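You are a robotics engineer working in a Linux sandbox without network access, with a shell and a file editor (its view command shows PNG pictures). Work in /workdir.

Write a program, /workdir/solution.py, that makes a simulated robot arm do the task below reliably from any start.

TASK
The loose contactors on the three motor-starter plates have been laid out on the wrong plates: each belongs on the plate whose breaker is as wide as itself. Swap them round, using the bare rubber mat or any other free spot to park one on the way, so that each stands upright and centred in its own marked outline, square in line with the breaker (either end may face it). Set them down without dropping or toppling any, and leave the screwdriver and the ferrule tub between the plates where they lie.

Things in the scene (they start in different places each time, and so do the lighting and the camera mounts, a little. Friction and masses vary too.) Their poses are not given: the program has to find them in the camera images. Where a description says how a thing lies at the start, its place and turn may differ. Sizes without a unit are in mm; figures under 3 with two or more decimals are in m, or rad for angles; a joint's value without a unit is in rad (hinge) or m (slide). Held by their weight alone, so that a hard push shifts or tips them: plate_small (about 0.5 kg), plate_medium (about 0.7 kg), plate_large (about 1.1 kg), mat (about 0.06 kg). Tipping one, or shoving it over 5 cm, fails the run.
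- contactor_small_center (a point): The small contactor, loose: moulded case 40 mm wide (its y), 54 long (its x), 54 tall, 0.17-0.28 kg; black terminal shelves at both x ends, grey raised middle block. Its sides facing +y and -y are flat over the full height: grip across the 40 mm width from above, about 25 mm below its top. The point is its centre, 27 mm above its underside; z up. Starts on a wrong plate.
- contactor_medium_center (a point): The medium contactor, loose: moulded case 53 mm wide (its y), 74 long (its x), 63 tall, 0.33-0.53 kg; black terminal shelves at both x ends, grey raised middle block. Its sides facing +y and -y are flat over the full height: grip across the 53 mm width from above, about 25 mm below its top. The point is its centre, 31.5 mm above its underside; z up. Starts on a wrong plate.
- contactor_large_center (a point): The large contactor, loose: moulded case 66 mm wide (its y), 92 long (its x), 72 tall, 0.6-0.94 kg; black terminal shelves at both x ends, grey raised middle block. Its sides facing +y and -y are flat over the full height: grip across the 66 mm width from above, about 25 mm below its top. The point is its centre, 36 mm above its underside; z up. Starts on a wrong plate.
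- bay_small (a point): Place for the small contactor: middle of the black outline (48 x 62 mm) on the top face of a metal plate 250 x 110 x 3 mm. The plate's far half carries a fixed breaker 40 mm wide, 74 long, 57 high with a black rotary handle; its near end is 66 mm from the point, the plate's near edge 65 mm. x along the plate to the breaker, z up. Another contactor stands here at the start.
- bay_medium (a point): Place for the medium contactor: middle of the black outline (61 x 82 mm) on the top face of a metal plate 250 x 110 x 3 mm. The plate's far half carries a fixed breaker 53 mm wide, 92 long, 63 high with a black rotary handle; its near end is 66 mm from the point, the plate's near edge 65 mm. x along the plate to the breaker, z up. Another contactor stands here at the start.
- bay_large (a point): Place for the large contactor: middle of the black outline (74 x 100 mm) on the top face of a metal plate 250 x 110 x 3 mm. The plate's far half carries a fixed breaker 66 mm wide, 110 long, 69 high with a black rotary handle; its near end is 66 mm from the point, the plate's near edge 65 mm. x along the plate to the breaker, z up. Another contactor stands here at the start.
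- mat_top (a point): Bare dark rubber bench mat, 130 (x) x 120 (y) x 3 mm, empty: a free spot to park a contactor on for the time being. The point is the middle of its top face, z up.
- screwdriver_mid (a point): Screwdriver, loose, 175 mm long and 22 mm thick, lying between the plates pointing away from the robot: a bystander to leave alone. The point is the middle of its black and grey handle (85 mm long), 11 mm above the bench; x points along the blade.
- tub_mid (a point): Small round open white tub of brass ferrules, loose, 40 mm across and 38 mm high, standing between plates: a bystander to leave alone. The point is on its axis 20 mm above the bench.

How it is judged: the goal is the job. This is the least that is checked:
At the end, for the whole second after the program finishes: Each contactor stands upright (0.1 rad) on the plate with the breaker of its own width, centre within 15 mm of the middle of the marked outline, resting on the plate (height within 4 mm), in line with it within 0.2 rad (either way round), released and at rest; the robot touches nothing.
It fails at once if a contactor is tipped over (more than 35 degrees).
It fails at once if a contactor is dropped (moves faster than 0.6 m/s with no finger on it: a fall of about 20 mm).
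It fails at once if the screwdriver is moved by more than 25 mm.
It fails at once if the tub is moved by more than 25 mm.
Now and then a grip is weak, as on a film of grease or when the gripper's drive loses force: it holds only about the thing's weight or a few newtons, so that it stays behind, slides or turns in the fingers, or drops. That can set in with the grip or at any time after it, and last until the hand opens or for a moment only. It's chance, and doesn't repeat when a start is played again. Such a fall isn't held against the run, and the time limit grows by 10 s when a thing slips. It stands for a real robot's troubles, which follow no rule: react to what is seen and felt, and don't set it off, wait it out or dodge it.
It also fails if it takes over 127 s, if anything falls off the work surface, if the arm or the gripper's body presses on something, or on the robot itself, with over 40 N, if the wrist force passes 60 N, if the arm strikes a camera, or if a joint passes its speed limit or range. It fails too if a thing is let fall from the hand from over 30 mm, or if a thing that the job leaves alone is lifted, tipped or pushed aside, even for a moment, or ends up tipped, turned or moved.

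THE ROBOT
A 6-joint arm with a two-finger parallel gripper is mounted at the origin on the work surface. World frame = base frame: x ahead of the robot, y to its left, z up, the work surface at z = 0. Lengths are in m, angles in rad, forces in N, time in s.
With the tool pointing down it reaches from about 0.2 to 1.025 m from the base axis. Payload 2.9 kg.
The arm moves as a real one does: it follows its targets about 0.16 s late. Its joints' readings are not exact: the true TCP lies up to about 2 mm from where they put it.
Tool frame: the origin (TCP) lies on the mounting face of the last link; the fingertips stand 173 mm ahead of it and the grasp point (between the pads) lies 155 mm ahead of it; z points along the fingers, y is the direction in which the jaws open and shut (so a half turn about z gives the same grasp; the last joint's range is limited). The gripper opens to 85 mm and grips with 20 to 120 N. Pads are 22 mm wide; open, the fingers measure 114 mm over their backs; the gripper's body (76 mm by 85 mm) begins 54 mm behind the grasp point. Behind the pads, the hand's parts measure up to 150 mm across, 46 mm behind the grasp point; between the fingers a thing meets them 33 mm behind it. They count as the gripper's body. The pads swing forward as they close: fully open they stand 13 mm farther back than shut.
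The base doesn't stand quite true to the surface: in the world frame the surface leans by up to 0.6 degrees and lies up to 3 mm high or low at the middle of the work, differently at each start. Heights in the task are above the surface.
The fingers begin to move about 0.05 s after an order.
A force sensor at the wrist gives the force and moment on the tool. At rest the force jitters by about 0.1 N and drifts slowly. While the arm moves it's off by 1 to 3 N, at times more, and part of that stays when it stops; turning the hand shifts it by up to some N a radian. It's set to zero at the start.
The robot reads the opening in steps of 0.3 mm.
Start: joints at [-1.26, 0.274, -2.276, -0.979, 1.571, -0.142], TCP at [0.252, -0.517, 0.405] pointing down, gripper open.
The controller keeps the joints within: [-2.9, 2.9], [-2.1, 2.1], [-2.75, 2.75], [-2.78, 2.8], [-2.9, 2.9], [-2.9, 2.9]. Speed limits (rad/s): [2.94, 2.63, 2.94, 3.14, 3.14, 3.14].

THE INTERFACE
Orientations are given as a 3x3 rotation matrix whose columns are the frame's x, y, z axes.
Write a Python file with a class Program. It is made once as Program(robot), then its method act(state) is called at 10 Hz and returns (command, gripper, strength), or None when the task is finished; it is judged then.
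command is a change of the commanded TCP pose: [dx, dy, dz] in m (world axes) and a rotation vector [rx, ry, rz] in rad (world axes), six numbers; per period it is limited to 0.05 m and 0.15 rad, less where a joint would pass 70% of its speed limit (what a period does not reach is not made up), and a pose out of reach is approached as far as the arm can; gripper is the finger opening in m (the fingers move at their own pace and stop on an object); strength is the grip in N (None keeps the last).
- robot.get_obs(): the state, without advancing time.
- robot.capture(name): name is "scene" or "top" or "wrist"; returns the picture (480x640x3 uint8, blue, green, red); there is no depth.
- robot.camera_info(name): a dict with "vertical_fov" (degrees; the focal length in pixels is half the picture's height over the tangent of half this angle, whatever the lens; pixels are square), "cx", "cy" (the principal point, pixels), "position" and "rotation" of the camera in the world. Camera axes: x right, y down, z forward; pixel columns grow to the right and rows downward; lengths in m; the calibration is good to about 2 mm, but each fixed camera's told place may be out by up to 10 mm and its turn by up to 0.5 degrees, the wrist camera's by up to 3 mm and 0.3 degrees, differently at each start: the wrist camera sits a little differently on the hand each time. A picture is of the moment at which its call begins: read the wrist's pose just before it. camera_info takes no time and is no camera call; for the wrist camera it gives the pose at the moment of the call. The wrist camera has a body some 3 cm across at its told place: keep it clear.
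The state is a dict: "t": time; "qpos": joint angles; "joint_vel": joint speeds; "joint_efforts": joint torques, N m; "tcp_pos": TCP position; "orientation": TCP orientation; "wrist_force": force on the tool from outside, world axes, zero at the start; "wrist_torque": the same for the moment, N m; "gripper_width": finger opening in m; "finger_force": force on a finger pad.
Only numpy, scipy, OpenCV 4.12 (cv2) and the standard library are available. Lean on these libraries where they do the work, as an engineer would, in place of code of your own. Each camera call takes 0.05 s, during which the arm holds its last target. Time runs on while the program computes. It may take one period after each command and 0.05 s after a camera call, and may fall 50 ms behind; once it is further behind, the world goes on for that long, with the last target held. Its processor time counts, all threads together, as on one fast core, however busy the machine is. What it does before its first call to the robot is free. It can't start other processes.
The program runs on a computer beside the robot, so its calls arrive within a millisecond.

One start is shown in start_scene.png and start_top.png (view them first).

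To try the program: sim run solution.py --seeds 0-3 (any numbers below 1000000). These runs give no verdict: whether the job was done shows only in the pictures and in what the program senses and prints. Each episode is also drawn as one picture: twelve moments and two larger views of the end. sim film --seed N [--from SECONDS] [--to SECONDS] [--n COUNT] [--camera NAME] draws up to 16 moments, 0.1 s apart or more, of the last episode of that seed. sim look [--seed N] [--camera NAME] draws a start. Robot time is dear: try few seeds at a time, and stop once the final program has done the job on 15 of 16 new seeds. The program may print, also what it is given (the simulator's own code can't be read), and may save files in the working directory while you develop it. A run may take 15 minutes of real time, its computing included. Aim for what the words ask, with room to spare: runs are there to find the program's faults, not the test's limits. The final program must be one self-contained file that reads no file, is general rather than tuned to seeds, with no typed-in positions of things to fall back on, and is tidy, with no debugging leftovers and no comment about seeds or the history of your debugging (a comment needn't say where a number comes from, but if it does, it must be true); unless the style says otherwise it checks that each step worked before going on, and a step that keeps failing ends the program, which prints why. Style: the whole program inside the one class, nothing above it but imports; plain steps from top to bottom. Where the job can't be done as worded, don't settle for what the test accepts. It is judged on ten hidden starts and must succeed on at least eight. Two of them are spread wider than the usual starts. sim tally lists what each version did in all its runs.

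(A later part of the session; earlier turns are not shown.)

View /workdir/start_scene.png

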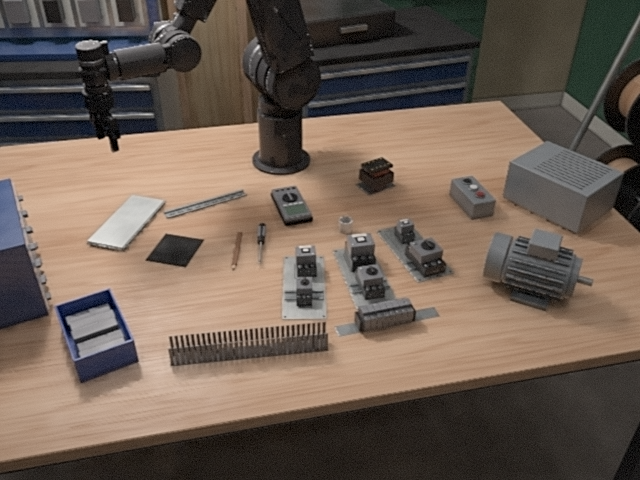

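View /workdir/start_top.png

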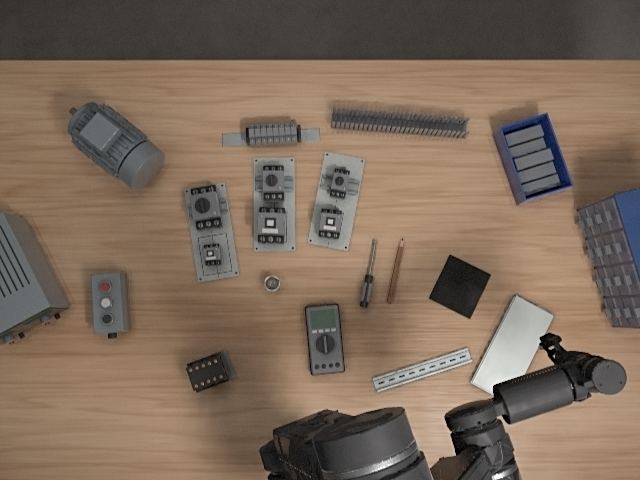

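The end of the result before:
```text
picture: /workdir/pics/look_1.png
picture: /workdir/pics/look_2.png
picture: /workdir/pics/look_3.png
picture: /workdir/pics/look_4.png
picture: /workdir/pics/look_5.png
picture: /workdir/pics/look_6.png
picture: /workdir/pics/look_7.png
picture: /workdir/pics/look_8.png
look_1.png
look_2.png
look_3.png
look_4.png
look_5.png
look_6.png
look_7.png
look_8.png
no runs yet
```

```bash
cd /workdir; python3 -c "
import cv2,numpy as np
im=[cv2.imread(f'pics/look_{i}.png') for i in range(1,9)]
print([i.shape for i in im])
cv2.imwrite('m.png',np.vstack([np.hstack(im[i:i+2]) for i in range(0,8,2)]))"
```

View /workdir/m.png

```text
[(480, 640, 3), (480, 640, 3), (480, 640, 3), (480, 640, 3), (480, 640, 3), (480, 640, 3), (480, 640, 3), (480, 640, 3)]
```

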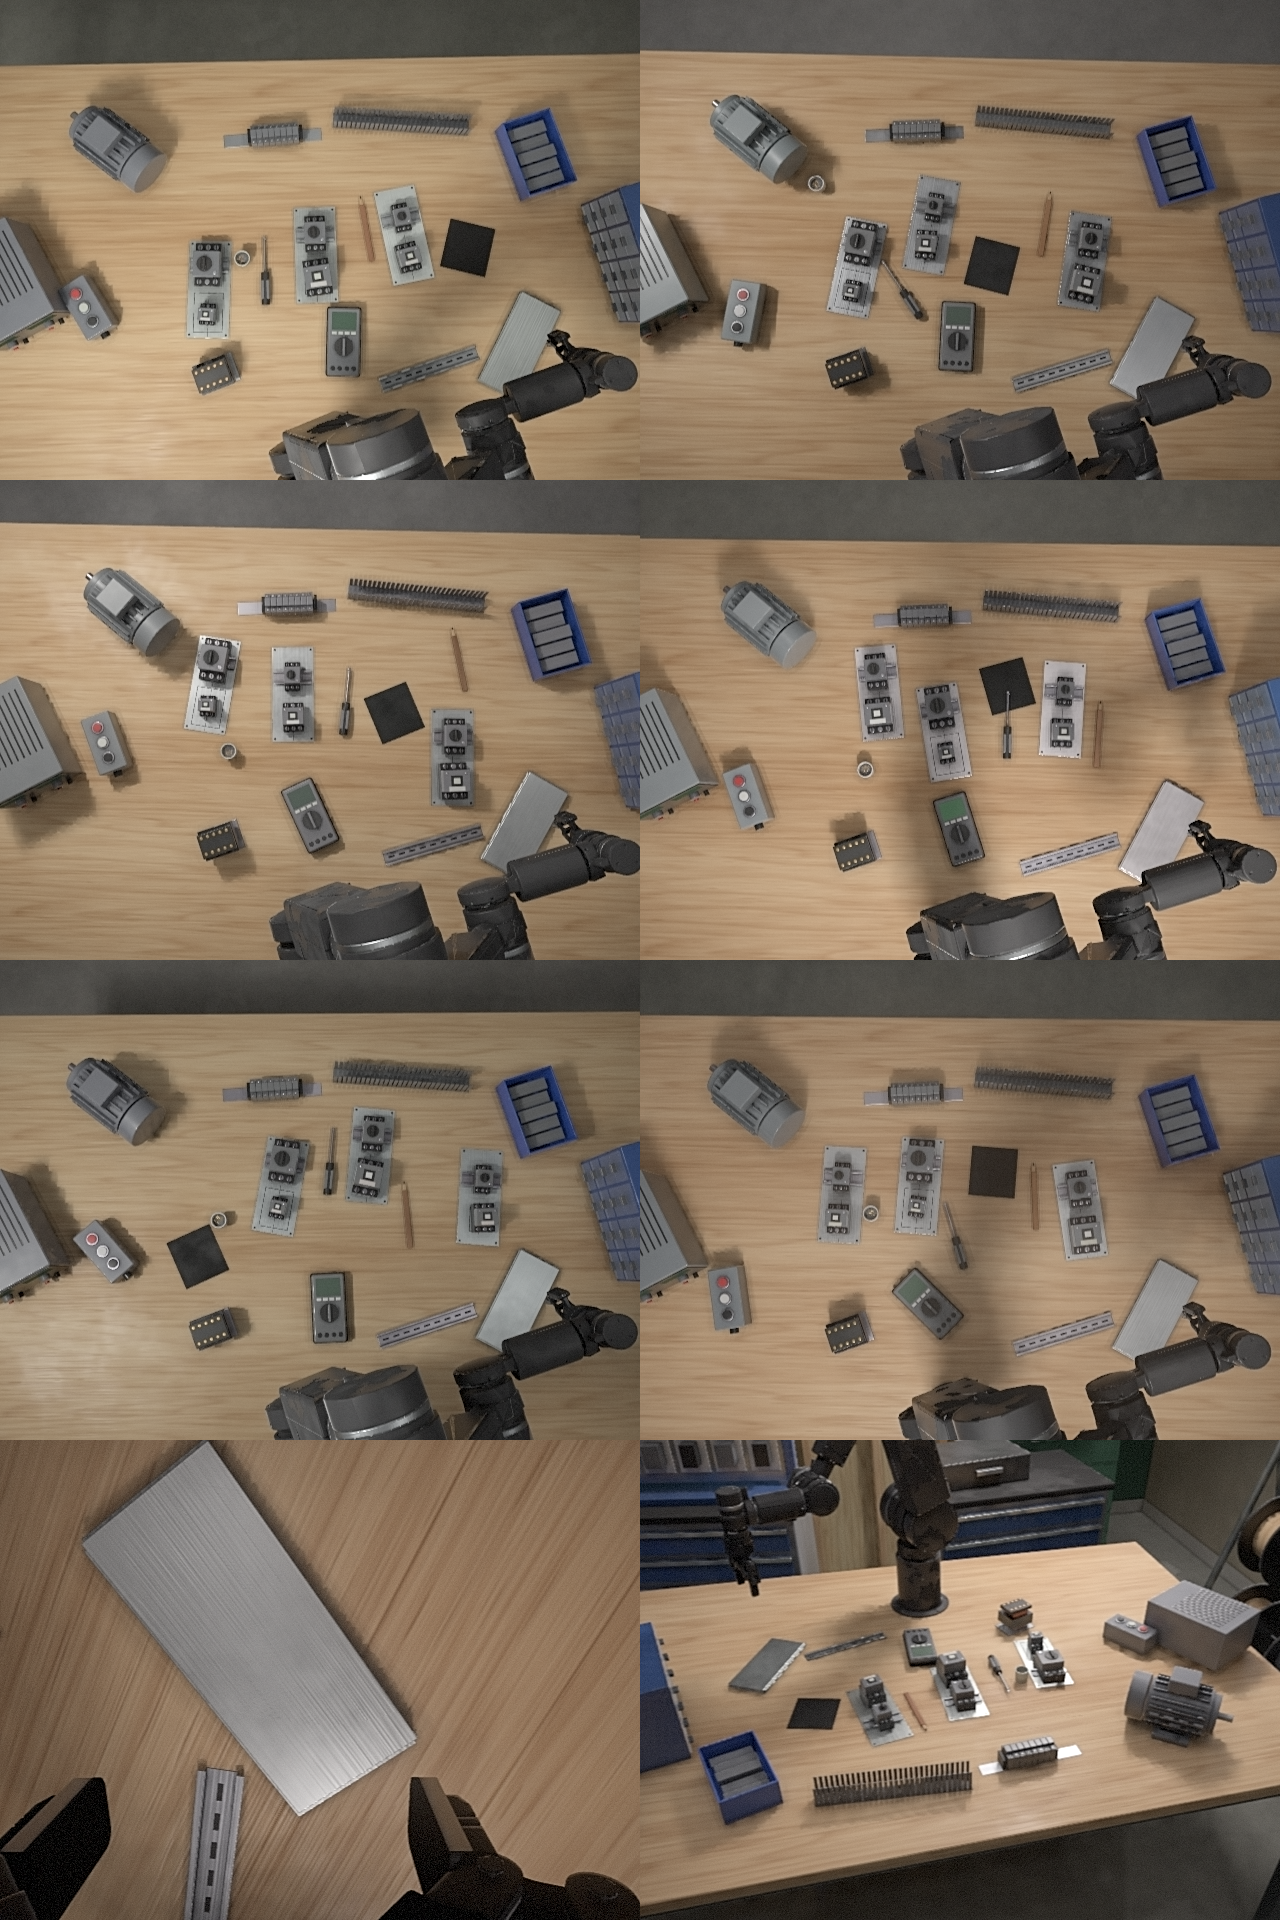

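```bash
cd /workdir; mkdir -p d; cat > probe.py <<'E'
import numpy as np, cv2, pickle, time
class Program:
    def __init__(s, robot):
        s.r=robot
    def act(s, st):
        np.set_printoptions(precision=4,suppress=True)
        print(st)
        out={}
        for n in ('top','scene','wrist'):
            ci=s.r.camera_info(n); print(n,ci)
            out[n]=(s.r.capture(n),ci)
        R=np.array(st['orientation']);ci=out['wrist'][1]
        print(R.T@(np.array(ci['position'])-st['tcp_pos']), R.T@np.array(ci['rotation']))
        pickle.dump(out,open(f'd/start_{time.time_ns()}.pkl','wb'))
        return None
E
sim run probe.py --seeds 0-0; ls d
```

```text
seed 0: ran (1.45 s)
  peaks (forces smoothed over 0.04 s; joint_speed as a share of its limit): {'wrist_N': 0.02, 'joint_speed': 0.0}
  printed:
    {'t': 0.0, 'qpos': array([-1.2603,  0.2743, -2.2762, -0.9785,  1.5708, -0.1423]), 'joint_vel': array([ 0.0005, -0.0003, -0.0013, -0.0003, -0.0008,  0.0001]), 'joint_efforts': array([ -0.1369, -39.5197,  20.1678,  -8.5845,  -0.0012,   0.0026]), 'tcp_pos': array([ 0.2515, -0.5169,  0.4042]), 'orientation': array([[ 0.4375, -0.8992, -0.0004],
           [-0.8992, -0.4375,  0.0012],
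           [-0.0012, -0.0002, -1.    ]]), 'wrist_force': array([0., 0., 0.]), 'wrist_torque': array([-0.    , -0.0006,  0.0004]), 'finger_force': 0.0, 'gripper_width': 0.08526}
    top {'vertical_fov': 41.079512969231665, 'cx': 318.4024940837841, 'cy': 244.1350664603823, 'position': array([ 0.3744, -0.0077,  1.6362]), 'rotation': array([[-0.0102, -0.9946,  0.1031],
           [-0.9999,  0.0106,  0.0038],
           [-0.0049, -0.103 , -0.9947]])}
    scene {'vertical_fov': 40.816243335714745, 'cx': 321.8037579061707, 'cy': 237.52751460707597, 'position': array([ 1.9159, -0.3092,  1.121 ]), 'rotation': array([[ 0.2195,  0.5818, -0.7832],
           [ 0.9755, -0.1204,  0.1839],
           [ 0.0127, -0.8044, -0.594 ]])}
    wrist {'vertical_fov': 50.536456781381276, 'cx': 318.9401075311261, 'cy': 245.41866588147542, 'position': array([ 0.27  , -0.5895,  0.3739]), 'rotation': array([[-0.8992, -0.4188, -0.1265],
           [-0.4375,  0.8612,  0.2585],
           [ 0.0007,  0.2878, -0.9577]])}
    [0.0735 0.0152 0.0302] [[ 0.     -0.958  -0.2867]
     [ 1.     -0.0002  0.0008]
     [-0.0009 -0.2867  0.958 ]]
1 run
start_1799225478305416782.pkl
```

```bash
cd /workdir; mkdir -p tops; for s in $(seq 10 45); do p=$(sim look --seed $s --camera top | cut -d' ' -f2); cp $p tops/$s.png; done; for i in 1 2 3 4 5 6; do cp pics/look_$i.png tops/$i.png; done; python3 -c "
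import cv2,numpy as np
im=[cv2.imread(f'tops/{i}.png')[90:400,100:580] for i in range(10,34)]
cv2.imwrite('m.png',np.vstack([np.hstack(im[i:i+4]) for i in range(0,24,4)]))"
```

View /workdir/m.png

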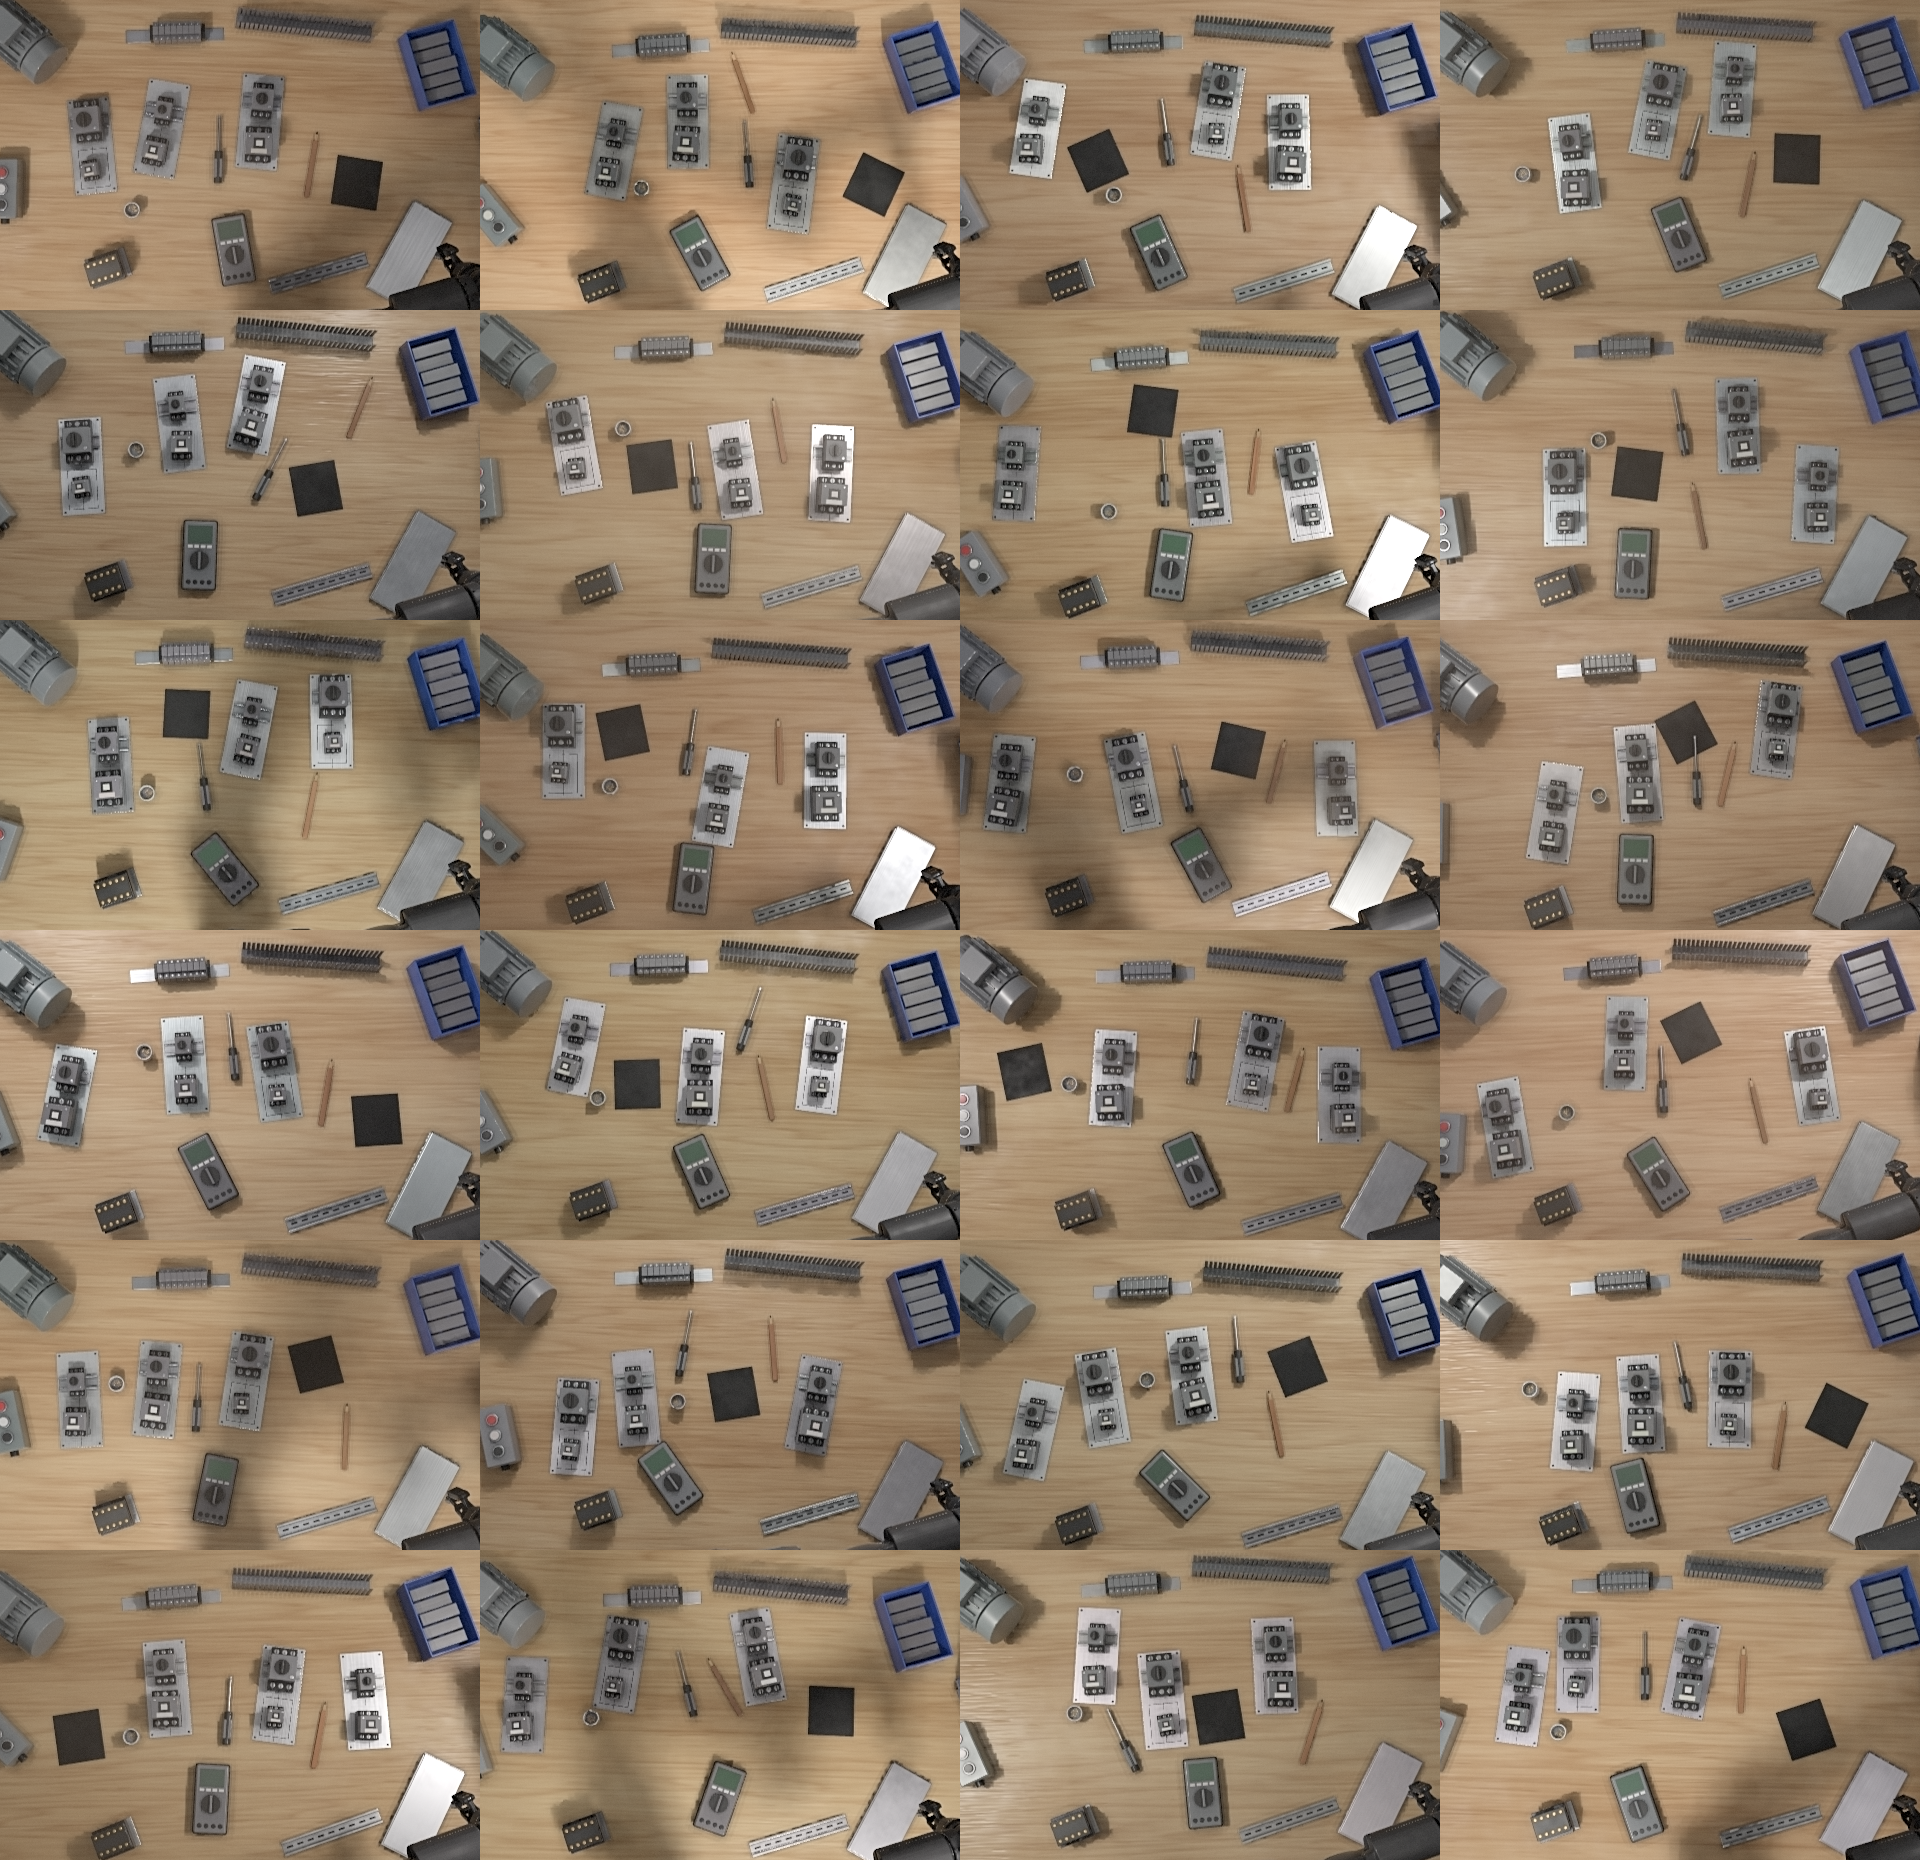

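```bash
cd /workdir; cat > top.py <<'E'
import numpy as np, cv2, glob, pickle, time
def project(cam,p):
    q=(np.asarray(p)-cam['position'])@cam['rotation']
    f=240/np.tan(np.radians(cam['vertical_fov'])/2)
    return q[...,:2]/q[...,2:]*f+[cam['cx'],cam['cy']]
STEP=0.004
gx,gy=np.meshgrid(np.arange(0.15,1.05,STEP),np.arange(-0.7,0.7,STEP),indexing='ij')
def box(l,w,yaw,off=0,n=41):
    u,v=np.mgrid[-n:n+1,-n:n+1]*STEP
    a=u*np.cos(yaw)+v*np.sin(yaw)-off; b=-u*np.sin(yaw)+v*np.cos(yaw)
    return (np.clip((l/2-abs(a))/STEP+.5,0,1)*np.clip((w/2-abs(b))/STEP+.5,0,1)).astype(np.float32)
def mean(im,k): return cv2.filter2D(im,-1,k/k.sum())
def detect(img,cam):
    uv=project(cam,np.dstack([gx,gy,0*gx+.003])).astype(np.float32)
    m=cv2.remap(cv2.GaussianBlur(img,(0,0),.7),uv,None,cv2.INTER_LINEAR).astype(np.float32)
    warm=(m[...,2]-m[...,0])/(m.sum(2)+20)
    w=np.median(warm)
    thing=np.clip((0.75*w-warm)/(0.3*w),0,1).astype(np.float32)
    g=np.log(m.mean(2)+10)
    busy=np.clip(np.abs(g-cv2.GaussianBlur(g,(0,0),2.5))/0.2,0,1)
    dark=(m.mean(2)<0.55*np.median(m.mean(2)))*thing*(1-busy)
    yaws=np.arange(-0.8,0.81,0.05)
    sc=np.array([mean(thing,box(.25,.11,a))-mean(thing,box(.274,.134,a)-box(.25,.11,a))+np.minimum(np.minimum(mean(busy,box(.1,.06,a,.06)),mean(busy,box(.1,.06,a,-.06))),.4) for a in yaws])
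    best=sc.max(0);out=[]
    for i in range(5):
        j=np.unravel_index(best.argmax(),best.shape)
        out.append((gx[j],gy[j],yaws[sc[:,j[0],j[1]].argmax()],best[j]))
        best[np.hypot(gx-gx[j],gy-gy[j])<.1]=-1
    yaws=np.arange(-0.8,0.81,0.1)
    sc=np.array([mean(dark,box(.125,.125,a,n=28))-mean(dark,box(.15,.15,a,n=28)-box(.125,.125,a,n=28)) for a in yaws])
    best=sc.max(0);mat=[]
    for i in range(2):
        j=np.unravel_index(best.argmax(),best.shape)
        mat.append((gx[j],gy[j],yaws[sc[:,j[0],j[1]].argmax()],best[j]))
        best[np.hypot(gx-gx[j],gy-gy[j])<.1]=-1
    return np.array(out),np.array(mat),thing
if __name__=='__main__':
    cam=pickle.load(open(glob.glob('d/start*')[0],'rb'))['top'][1]
    np.set_printoptions(precision=2,suppress=True)
    T=[]
    for f in sorted(glob.glob('tops/*')):
        t=time.time();o,m,th=detect(cv2.imread(f),cam);T.append(th[::-1,::-1])
        print(f,o[:,3],m[:,3],o[:3,:3].ravel(),m[0,:2],round(time.time()-t,2))
    cv2.imwrite('m.png',255*np.vstack([np.hstack(T[i:i+5]) for i in range(0,30,5)]))
E
python3 top.py
```

View /workdir/m.png

```text
tops/1.png [1.34 1.31 1.28 0.96 0.88] [0.51 0.47] [ 0.57 -0.22  0.2   0.52  0.01  0.05  0.43  0.28 -0.05] [ 0.53 -0.38] 0.48
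tops/10.png [1.33 1.31 1.3  0.97 0.89] [0.53 0.48] [ 0.63 -0.11 -0.1   0.57  0.32  0.1   0.61  0.14 -0.2 ] [ 0.46 -0.36] 0.46
tops/11.png [1.33 1.32 1.31 0.97 0.91] [0.53 0.19] [ 0.56  0.22 -0.2   0.47 -0.24 -0.15  0.63  0.02  0.  ] [ 0.46 -0.44] 0.45
tops/12.png [1.32 1.3  1.26 0.96 0.92] [0.56 0.19] [ 0.57 -0.28  0.    0.66 -0.1  -0.15  0.61  0.36 -0.15] [0.53 0.21] 0.44
tops/13.png [1.31 1.31 1.27 0.97 0.94] [0.53 0.5 ] [ 0.66  0.   -0.2   0.71 -0.19 -0.1   0.53  0.22  0.15] [ 0.53 -0.36] 0.45
tops/14.png [1.27 1.27 1.25 0.98 0.92] [0.54 0.24] [ 0.65  0.1   0.1   0.7  -0.1  -0.2   0.55  0.35  0.05] [ 0.48 -0.25] 0.45
tops/15.png [1.32 1.31 1.3  0.96 0.9 ] [0.55 0.2 ] [ 0.6   0.32  0.15  0.53 -0.1   0.15  0.52 -0.34 -0.05] [0.54 0.12] 0.42
tops/16.png [1.32 1.31 1.29 0.96 0.89] [0.56 0.18] [ 0.53  0.42 -0.05  0.51 -0.07  0.1   0.47 -0.32  0.15] [0.68 0.06] 0.42
tops/17.png [1.28 1.28 1.24 0.96 0.95] [0.53 0.38] [ 0.47 -0.4  -0.1   0.64 -0.21  0.    0.46  0.24  0.  ] [0.52 0.05] 0.43
tops/18.png [1.33 1.31 1.3  0.97 0.9 ] [0.58 0.21] [ 0.66 -0.08 -0.2   0.57  0.28  0.05  0.68 -0.29  0.  ] [0.7  0.07] 0.43
tops/19.png [1.29 1.28 1.24 0.97 0.97] [0.59 0.24] [ 0.53 -0.32 -0.05  0.61  0.35  0.    0.49 -0.06 -0.2 ] [0.65 0.2 ] 0.43
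tops/2.png [1.32 1.32 1.3  0.96 0.91] [0.54 0.48] [ 0.6   0.07 -0.2   0.5  -0.32 -0.15  0.49  0.26 -0.2 ] [ 0.49 -0.08] 0.43
tops/20.png [1.33 1.32 1.29 0.97 0.82] [0.57 0.18] [ 0.53  0.43 -0.1   0.53  0.12  0.2   0.5  -0.4   0.  ] [ 0.61 -0.16] 0.44
tops/21.png [1.32 1.29 1.27 0.97 0.91] [0.55 0.37] [ 0.65 -0.3  -0.15  0.45  0.26 -0.15  0.55  0.05  0.1 ] [ 0.65 -0.07] 0.44
tops/22.png [1.27 1.23 1.23 0.97 0.93] [0.56 0.46] [ 0.57 -0.14  0.15  0.52  0.39 -0.2   0.6   0.08  0.05] [ 0.44 -0.41] 0.44
tops/23.png [1.33 1.31 1.28 0.97 0.91] [0.58 0.22] [ 0.59 -0.32 -0.15  0.57 -0.   -0.1   0.65  0.32 -0.2 ] [0.54 0.15] 0.44
tops/24.png [1.32 1.29 1.28 0.96 0.96] [0.52 0.37] [ 0.6  -0.2  -0.2   0.51 -0.41 -0.05  0.56  0.17 -0.05] [0.58 0.39] 0.44
tops/25.png [1.31 1.31 1.31 0.96 0.89] [0.53 0.38] [ 0.44  0.39  0.2   0.65  0.08 -0.05  0.56 -0.4   0.15] [ 0.67 -0.08] 0.44
tops/26.png [1.33 1.33 1.33 0.97 0.84] [0.41 0.23] [ 0.58 -0.07 -0.15  0.53  0.36  0.05  0.56  0.16 -0.1 ] [ 0.62 -0.25] 0.44
tops/27.png [1.32 1.31 1.28 0.96 0.96] [0.53 0.39] [ 0.47  0.32 -0.05  0.51 -0.3  -0.2   0.54  0.16  0.1 ] [ 0.54 -0.09] 0.44
tops/28.png [1.31 1.31 1.31 0.96 0.92] [0.55 0.16] [ 0.46  0.37 -0.2   0.59 -0.04  0.1   0.54  0.2   0.15] [ 0.61 -0.3 ] 0.44
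tops/29.png [1.29 1.28 1.27 0.97 0.92] [0.57 0.51] [ 0.53 -0.18 -0.05  0.52  0.04  0.05  0.48  0.21 -0.1 ] [ 0.48 -0.46] 0.43
tops/3.png [1.32 1.32 1.31 0.96 0.91] [0.54 0.46] [ 0.46 -0.34 -0.05  0.63  0.06  0.    0.65  0.27 -0.15] [ 0.57 -0.2 ] 0.44
tops/30.png [1.28 1.28 1.23 0.98 0.92] [0.56 0.17] [ 0.57 -0.16 -0.15  0.59  0.13  0.05  0.55 -0.38  0.05] [0.46 0.35] 0.45
tops/31.png [1.31 1.31 1.3  0.96 0.91] [0.53 0.17] [ 0.67 -0.16  0.15  0.55  0.44 -0.05  0.65  0.2  -0.15] [ 0.52 -0.34] 0.44
tops/32.png [1.3  1.29 1.25 0.98 0.93] [0.55 0.38] [ 0.64 -0.25  0.05  0.56  0.04  0.1   0.67  0.21 -0.05] [ 0.51 -0.1 ] 0.43
tops/33.png [1.26 1.25 1.23 0.98 0.93] [0.54 0.46] [ 0.64 -0.08 -0.2   0.65  0.2   0.    0.57  0.35 -0.15] [ 0.47 -0.38] 0.44
tops/34.png [1.33 1.32 1.3  0.96 0.93] [0.19 0.18] [ 0.57 -0.16  0.05  0.54  0.01  0.05  0.65 -0.35  0.15] [ 0.19 -0.65] 0.45
tops/35.png [1.25 1.23 1.22 0.98 0.84] [0.19 0.19] [ 0.62  0.09  0.15  0.55 -0.4   0.2   0.65 -0.19 -0.15] [ 0.22 -0.68] 0.46
tops/36.png [1.29 1.28 1.24 0.97 0.92] [0.58 0.23] [ 0.54 -0.19 -0.05  0.49 -0.37  0.15  0.57  0.44 -0.05] [0.72 0.12] 0.46
tops/37.png [1.29 1.28 1.24 0.96 0.93] [0.55 0.44] [ 0.59  0.08  0.1   0.68 -0.11 -0.15  0.48 -0.41  0.1 ] [0.57 0.32] 0.45
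tops/38.png [1.31 1.31 1.3  0.96 0.91] [0.6  0.35] [ 0.52 -0.2   0.    0.66  0.27 -0.05  0.52 -0.38 -0.2 ] [0.67 0.09] 0.45
tops/39.png [1.31 1.31 1.25 0.96 0.87] [0.53 0.22] [ 0.47  0.24 -0.1   0.5   0.1  -0.1   0.6  -0.26  0.05] [ 0.63 -0.14] 0.45
tops/4.png [1.33 1.33 1.32 0.96 0.86] [0.48 0.21] [ 0.63  0.2   0.1   0.58 -0.27 -0.1   0.53  0.04  0.15] [ 0.64 -0.13] 0.45
tops/40.png [1.33 1.3  1.29 0.95 0.95] [0.45 0.37] [ 0.65 -0.14 -0.15  0.42 -0.32 -0.2   0.51  0.11 -0.05] [ 0.15 -0.6 ] 0.45
tops/41.png [1.25 1.25 1.24 0.98 0.94] [0.36 0.23] [ 0.44  0.31  0.1   0.54  0.13  0.15  0.61 -0.14  0.05] [ 0.15 -0.6 ] 0.44
tops/42.png [1.3  1.3  1.27 0.97 0.91] [0.43 0.26] [ 0.53 -0.4   0.15  0.68 -0.12  0.1   0.63  0.15  0.05] [0.46 0.28] 0.45
tops/43.png [1.27 1.26 1.25 0.97 0.94] [0.58 0.44] [ 0.69 -0.06 -0.1   0.59 -0.31  0.15  0.59  0.08  0.1 ] [0.48 0.25] 0.45
tops/44.png [1.3  1.28 1.25 0.97 0.92] [0.53 0.44] [ 0.53 -0.35 -0.05  0.53  0.13  0.    0.47  0.38  0.2 ] [ 0.53 -0.07] 0.45
tops/45.png [1.3  1.3  1.29 0.97 0.94] [0.58 0.51] [ 0.65 -0.22  0.1   0.55 -0.37  0.15  0.62  0.22  0.05] [ 0.55 -0.01] 0.45
tops/5.png [1.32 1.3  1.29 0.97 0.93] [0.55 0.4 ] [ 0.67 -0.14 -0.1   0.56 -0.42 -0.1   0.59  0.1  -0.2 ] [0.41 0.3 ] 0.45
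tops/6.png [1.31 1.3  1.24 0.97 0.89] [0.26 0.22] [ 0.59  0.1  -0.1   0.53 -0.31  0.1   0.57  0.3  -0.05] [ 0.15 -0.56] 0.45
[ WARN:0@18.611] global loadsave.cpp:1063 imwrite_ Unsupported depth image for selected encoder is fallbacked to CV_8U.
```

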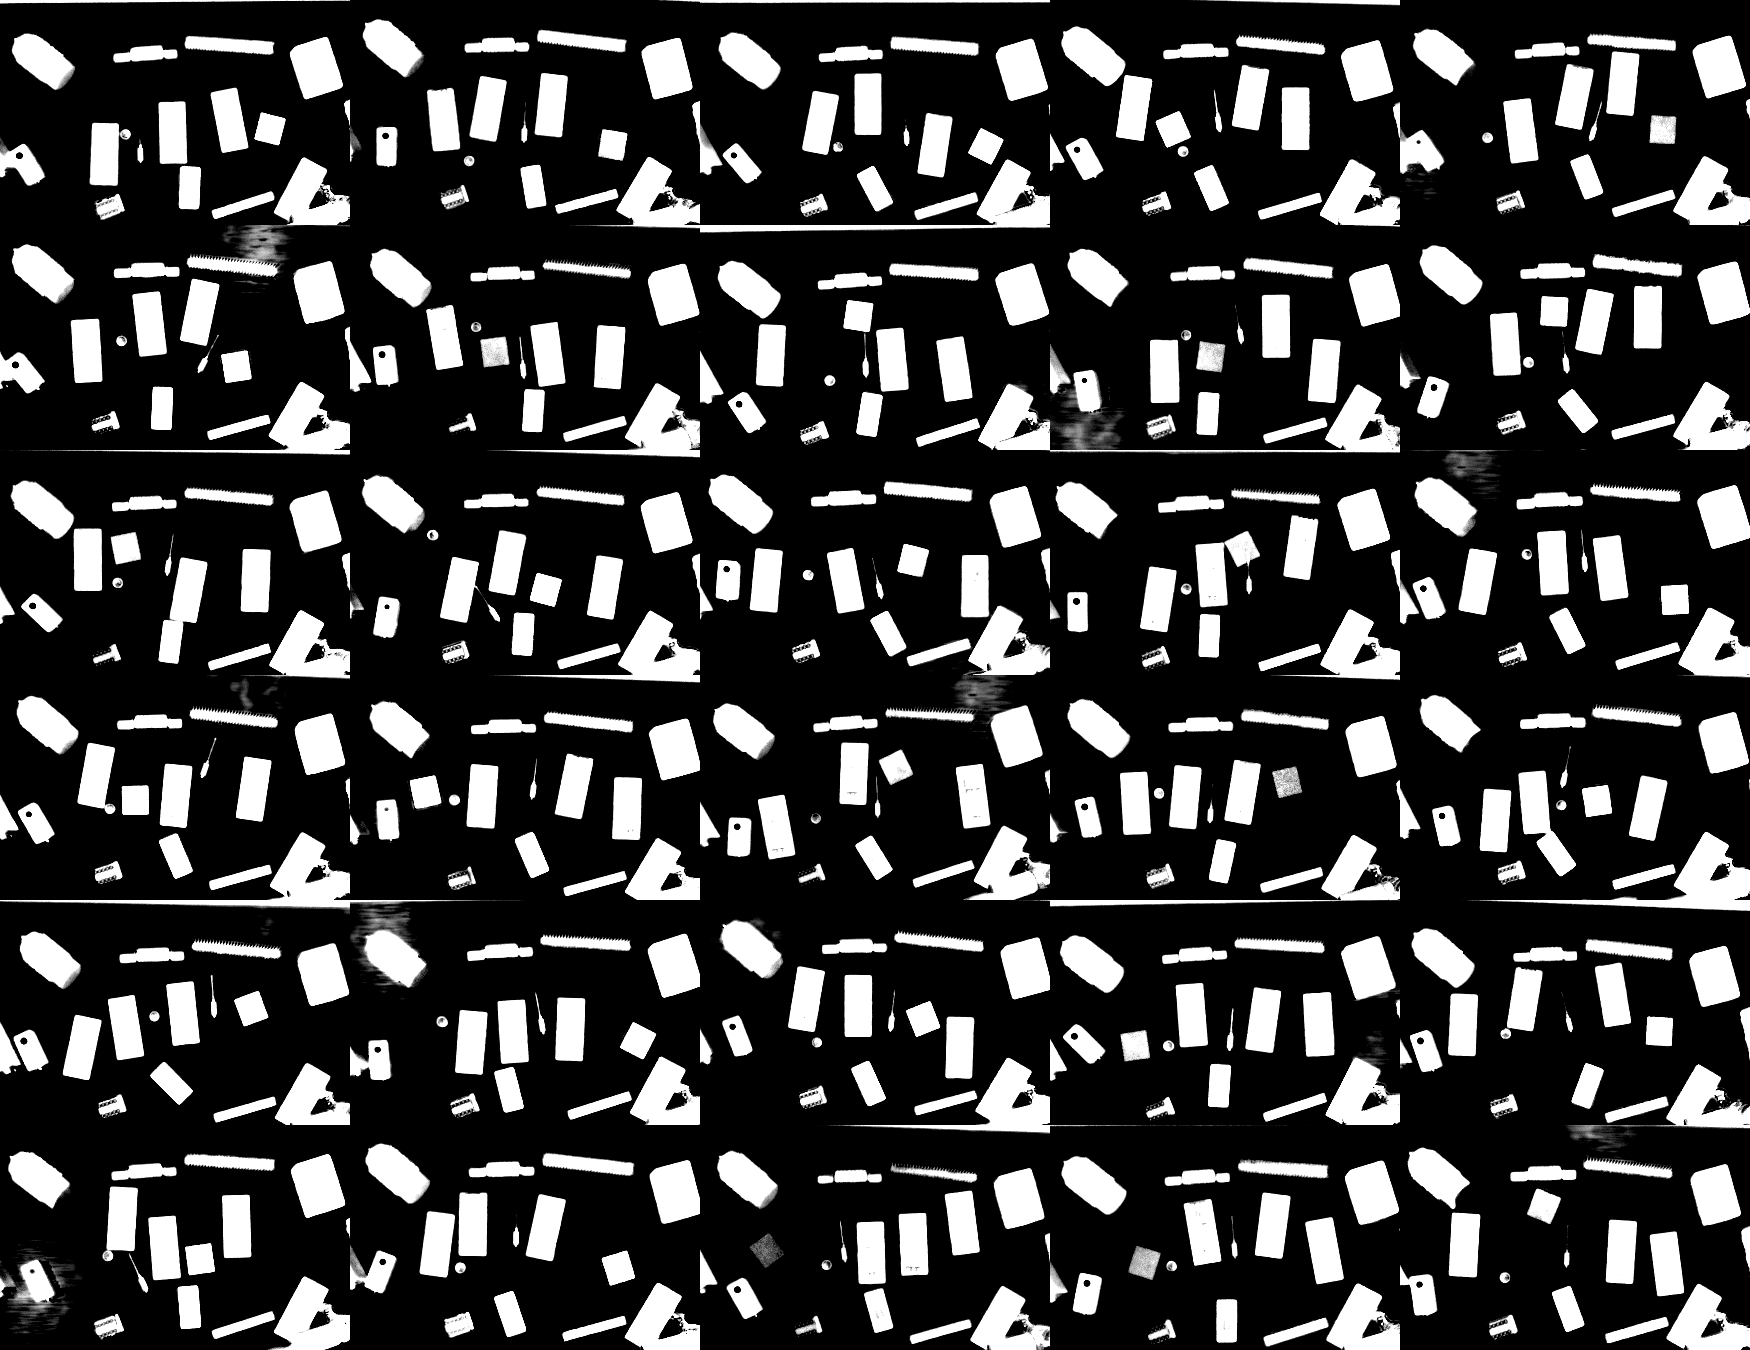

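```bash
cd /workdir; python3 - <<'E'
src=open('top.py').read().split("if __name__")[0]
src+='''
from scipy.spatial.transform import Rotation as Rot
class Program:
    def __init__(s,r):
        s.r=r; s.g=s.run(); s.log=[]
    def act(s,st):
        s.st=st
        return next(s.g,None)
    def move(s,p,yaw,v=.04):
        R=Rot.from_euler('z',yaw)*Rot.from_euler('x',np.pi)
        dp=np.array(p)-s.p; dr=(R*s.R.inv()).as_rotvec()
        n=int(max(np.linalg.norm(dp)/v,np.linalg.norm(dr)/.12,2)*1.5)+1
        u=np.linspace(0,1,n+1);u=3*u*u-2*u**3
        for d in np.diff(u): yield np.r_[dp*d,dr*d],.085,None
        s.p=np.array(p);s.R=R
        for i in range(6):
            yield np.zeros(6),.085,None
        print(np.round(1000*(s.st['tcp_pos']-s.p),2),np.round((Rot.from_matrix(s.st['orientation'])*R.inv()).as_rotvec(),4),s.st['wrist_force'].round(2),s.st['t'])
    def shot(s,n,tag):
        ci=s.r.camera_info(n); s.log.append((n,tag,s.r.capture(n),ci,s.r.get_obs()))
    def run(s):
        s.p=np.array(s.st['tcp_pos']);s.R=Rot.from_matrix(s.st['orientation'])
        s.shot('top',None)
        pl,m,_=detect(s.log[0][2],s.log[0][3])
        for x,y,a,_ in sorted(pl[:3].tolist(),key=lambda p:p[1]):
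            d=np.array([np.cos(a),np.sin(a)])
            for off,z in ((0.0,.42),(-.06,.31)):
                yield from s.move([*(np.array([x,y])+d*off),z],a)
                s.shot('wrist',(x,y,a))
        pickle.dump(s.log,open(f'd/probe_{time.time_ns()}.pkl','wb'))
'''
open('probe.py','w').write(src)
E
sim run probe.py --seeds 12-14; sim run probe.py --seeds 34-34; python3 -c "
import cv2,numpy as np,pickle,glob
fs=sorted(glob.glob('d/probe*'))
for k,f in enumerate(fs):
  L=pickle.load(open(f,'rb'))
  im=[l[2] for l in L[1:]]
  cv2.imwrite(f'm{k}.png',np.vstack([np.hstack(im[0::2]),np.hstack(im[1::2])]))"
```

View /workdir/m0.png

View /workdir/m3.png

```text
seed 12: ran (11.66 s, 0.51 s of it while the program computed)
  peaks (forces smoothed over 0.04 s; joint_speed as a share of its limit): {'wrist_N': 2.3, 'joint_speed': 0.34}
  printed:
    [-0.42 -0.62  0.68] [-0.0008 -0.0012 -0.001 ] [ 0.09 -0.51 -0.04] 2.7583
    [0.71 0.03 0.34] [-0.0004 -0.0006  0.001 ] [ 0.19 -0.09 -0.29] 3.9083
    [-0.33 -0.78 -0.08] [-0.0001 -0.0003 -0.0006] [-0.02 -0.42  0.01] 5.5583
    [0.62 0.08 2.3 ] [-0.0011 -0.0039 -0.0007] [-0.08 -0.57  0.46] 6.7083
    [ 0.12 -0.74  0.45] [ 0.0003 -0.0007 -0.0007] [ 0.11 -0.44  0.14] 9.1583
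    [ 0.5  -0.02  0.5 ] [ 0.0004 -0.0007 -0.0002] [ 0.37 -0.3  -0.21] 10.3083
seed 13: ran (11.4 s, 0.55 s of it while the program computed)
  peaks (forces smoothed over 0.04 s; joint_speed as a share of its limit): {'wrist_N': 2.31, 'joint_speed': 0.4}
  printed:
    [-0.34 -0.76  0.72] [-0.0005 -0.0013 -0.0011] [ 0.78 -0.92  0.09] 3.4
    [0.61 0.1  0.55] [-0.0004 -0.0011  0.0007] [ 0.67 -0.91  0.25] 4.55
    [-0.07 -0.84 -0.75] [ 0.0001  0.0008 -0.0006] [ 0.5  -0.59  0.1 ] 6.1
    [ 0.59 -0.22  2.33] [-0.0004 -0.0041 -0.    ] [ 0.19 -0.8   0.34] 7.25
    [ 0.21 -0.83 -0.47] [-0.0002  0.0005 -0.0012] [ 0.44 -1.21  0.17] 8.9
    [ 0.62 -0.01  2.47] [ 0.0015 -0.0047 -0.0001] [ 0.61 -0.93 -0.01] 10.05
seed 14: ran (11.58 s, 0.53 s of it while the program computed)
  peaks (forces smoothed over 0.04 s; joint_speed as a share of its limit): {'wrist_N': 2.32, 'joint_speed': 0.35}
  printed:
    [-0.23 -0.69  0.68] [-0.0004 -0.0014 -0.001 ] [ 0.28 -0.07 -0.  ] 3.4833
    [0.59 0.09 0.47] [-0.0003 -0.0011  0.0006] [-0.05  0.2  -0.14] 4.6333
    [-0.01 -0.84 -0.43] [-0.      0.0003 -0.0003] [ 0.36  0.14 -0.28] 6.1833
    [0.55 0.26 2.34] [ 0.0002 -0.0044 -0.0006] [0.22 0.12 0.06] 7.3333
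    [ 0.21 -0.79 -0.16] [-0.      0.0001 -0.0007] [ 0.16  0.12 -0.34] 9.0833
    [0.6  0.02 2.39] [ 0.0022 -0.0037 -0.0002] [-0.01  0.05 -0.02] 10.2333
seed 12 drawn, picture: /workdir/pics/film_4_12.png
seed 13 drawn, picture: /workdir/pics/film_4_13.png
seed 14 drawn, picture: /workdir/pics/film_4_14.png
3 run
seed 34: ran (10.69 s, 0.54 s of it while the program computed)
  peaks (forces smoothed over 0.04 s; joint_speed as a share of its limit): {'wrist_N': 2.32, 'joint_speed': 0.47}
  printed:
    [-0.48 -0.66  0.78] [-0.0007 -0.001  -0.001 ] [ 0.27 -0.08  0.01] 2.8917
    [0.7  0.08 0.58] [-0.0006 -0.0008  0.0009] [ 0.44  0.15 -0.27] 4.0417
    [ 0.35 -0.91 -0.82] [ 0.0014  0.0001 -0.0006] [ 0.53 -0.11  0.08] 5.5917
    [0.57 0.23 2.25] [-0.0007 -0.0043 -0.0004] [ 0.21 -0.03 -0.  ] 6.7417
    [-0.13 -0.81 -0.69] [ 0.0014  0.0008 -0.0008] [ 0.02 -0.1   0.09] 8.1917
    [0.67 0.22 2.83] [-0.0011 -0.0062 -0.0005] [ 0.17  0.01 -0.42] 9.3417
seed 34 drawn, picture: /workdir/pics/film_5_34.png
1 run
```

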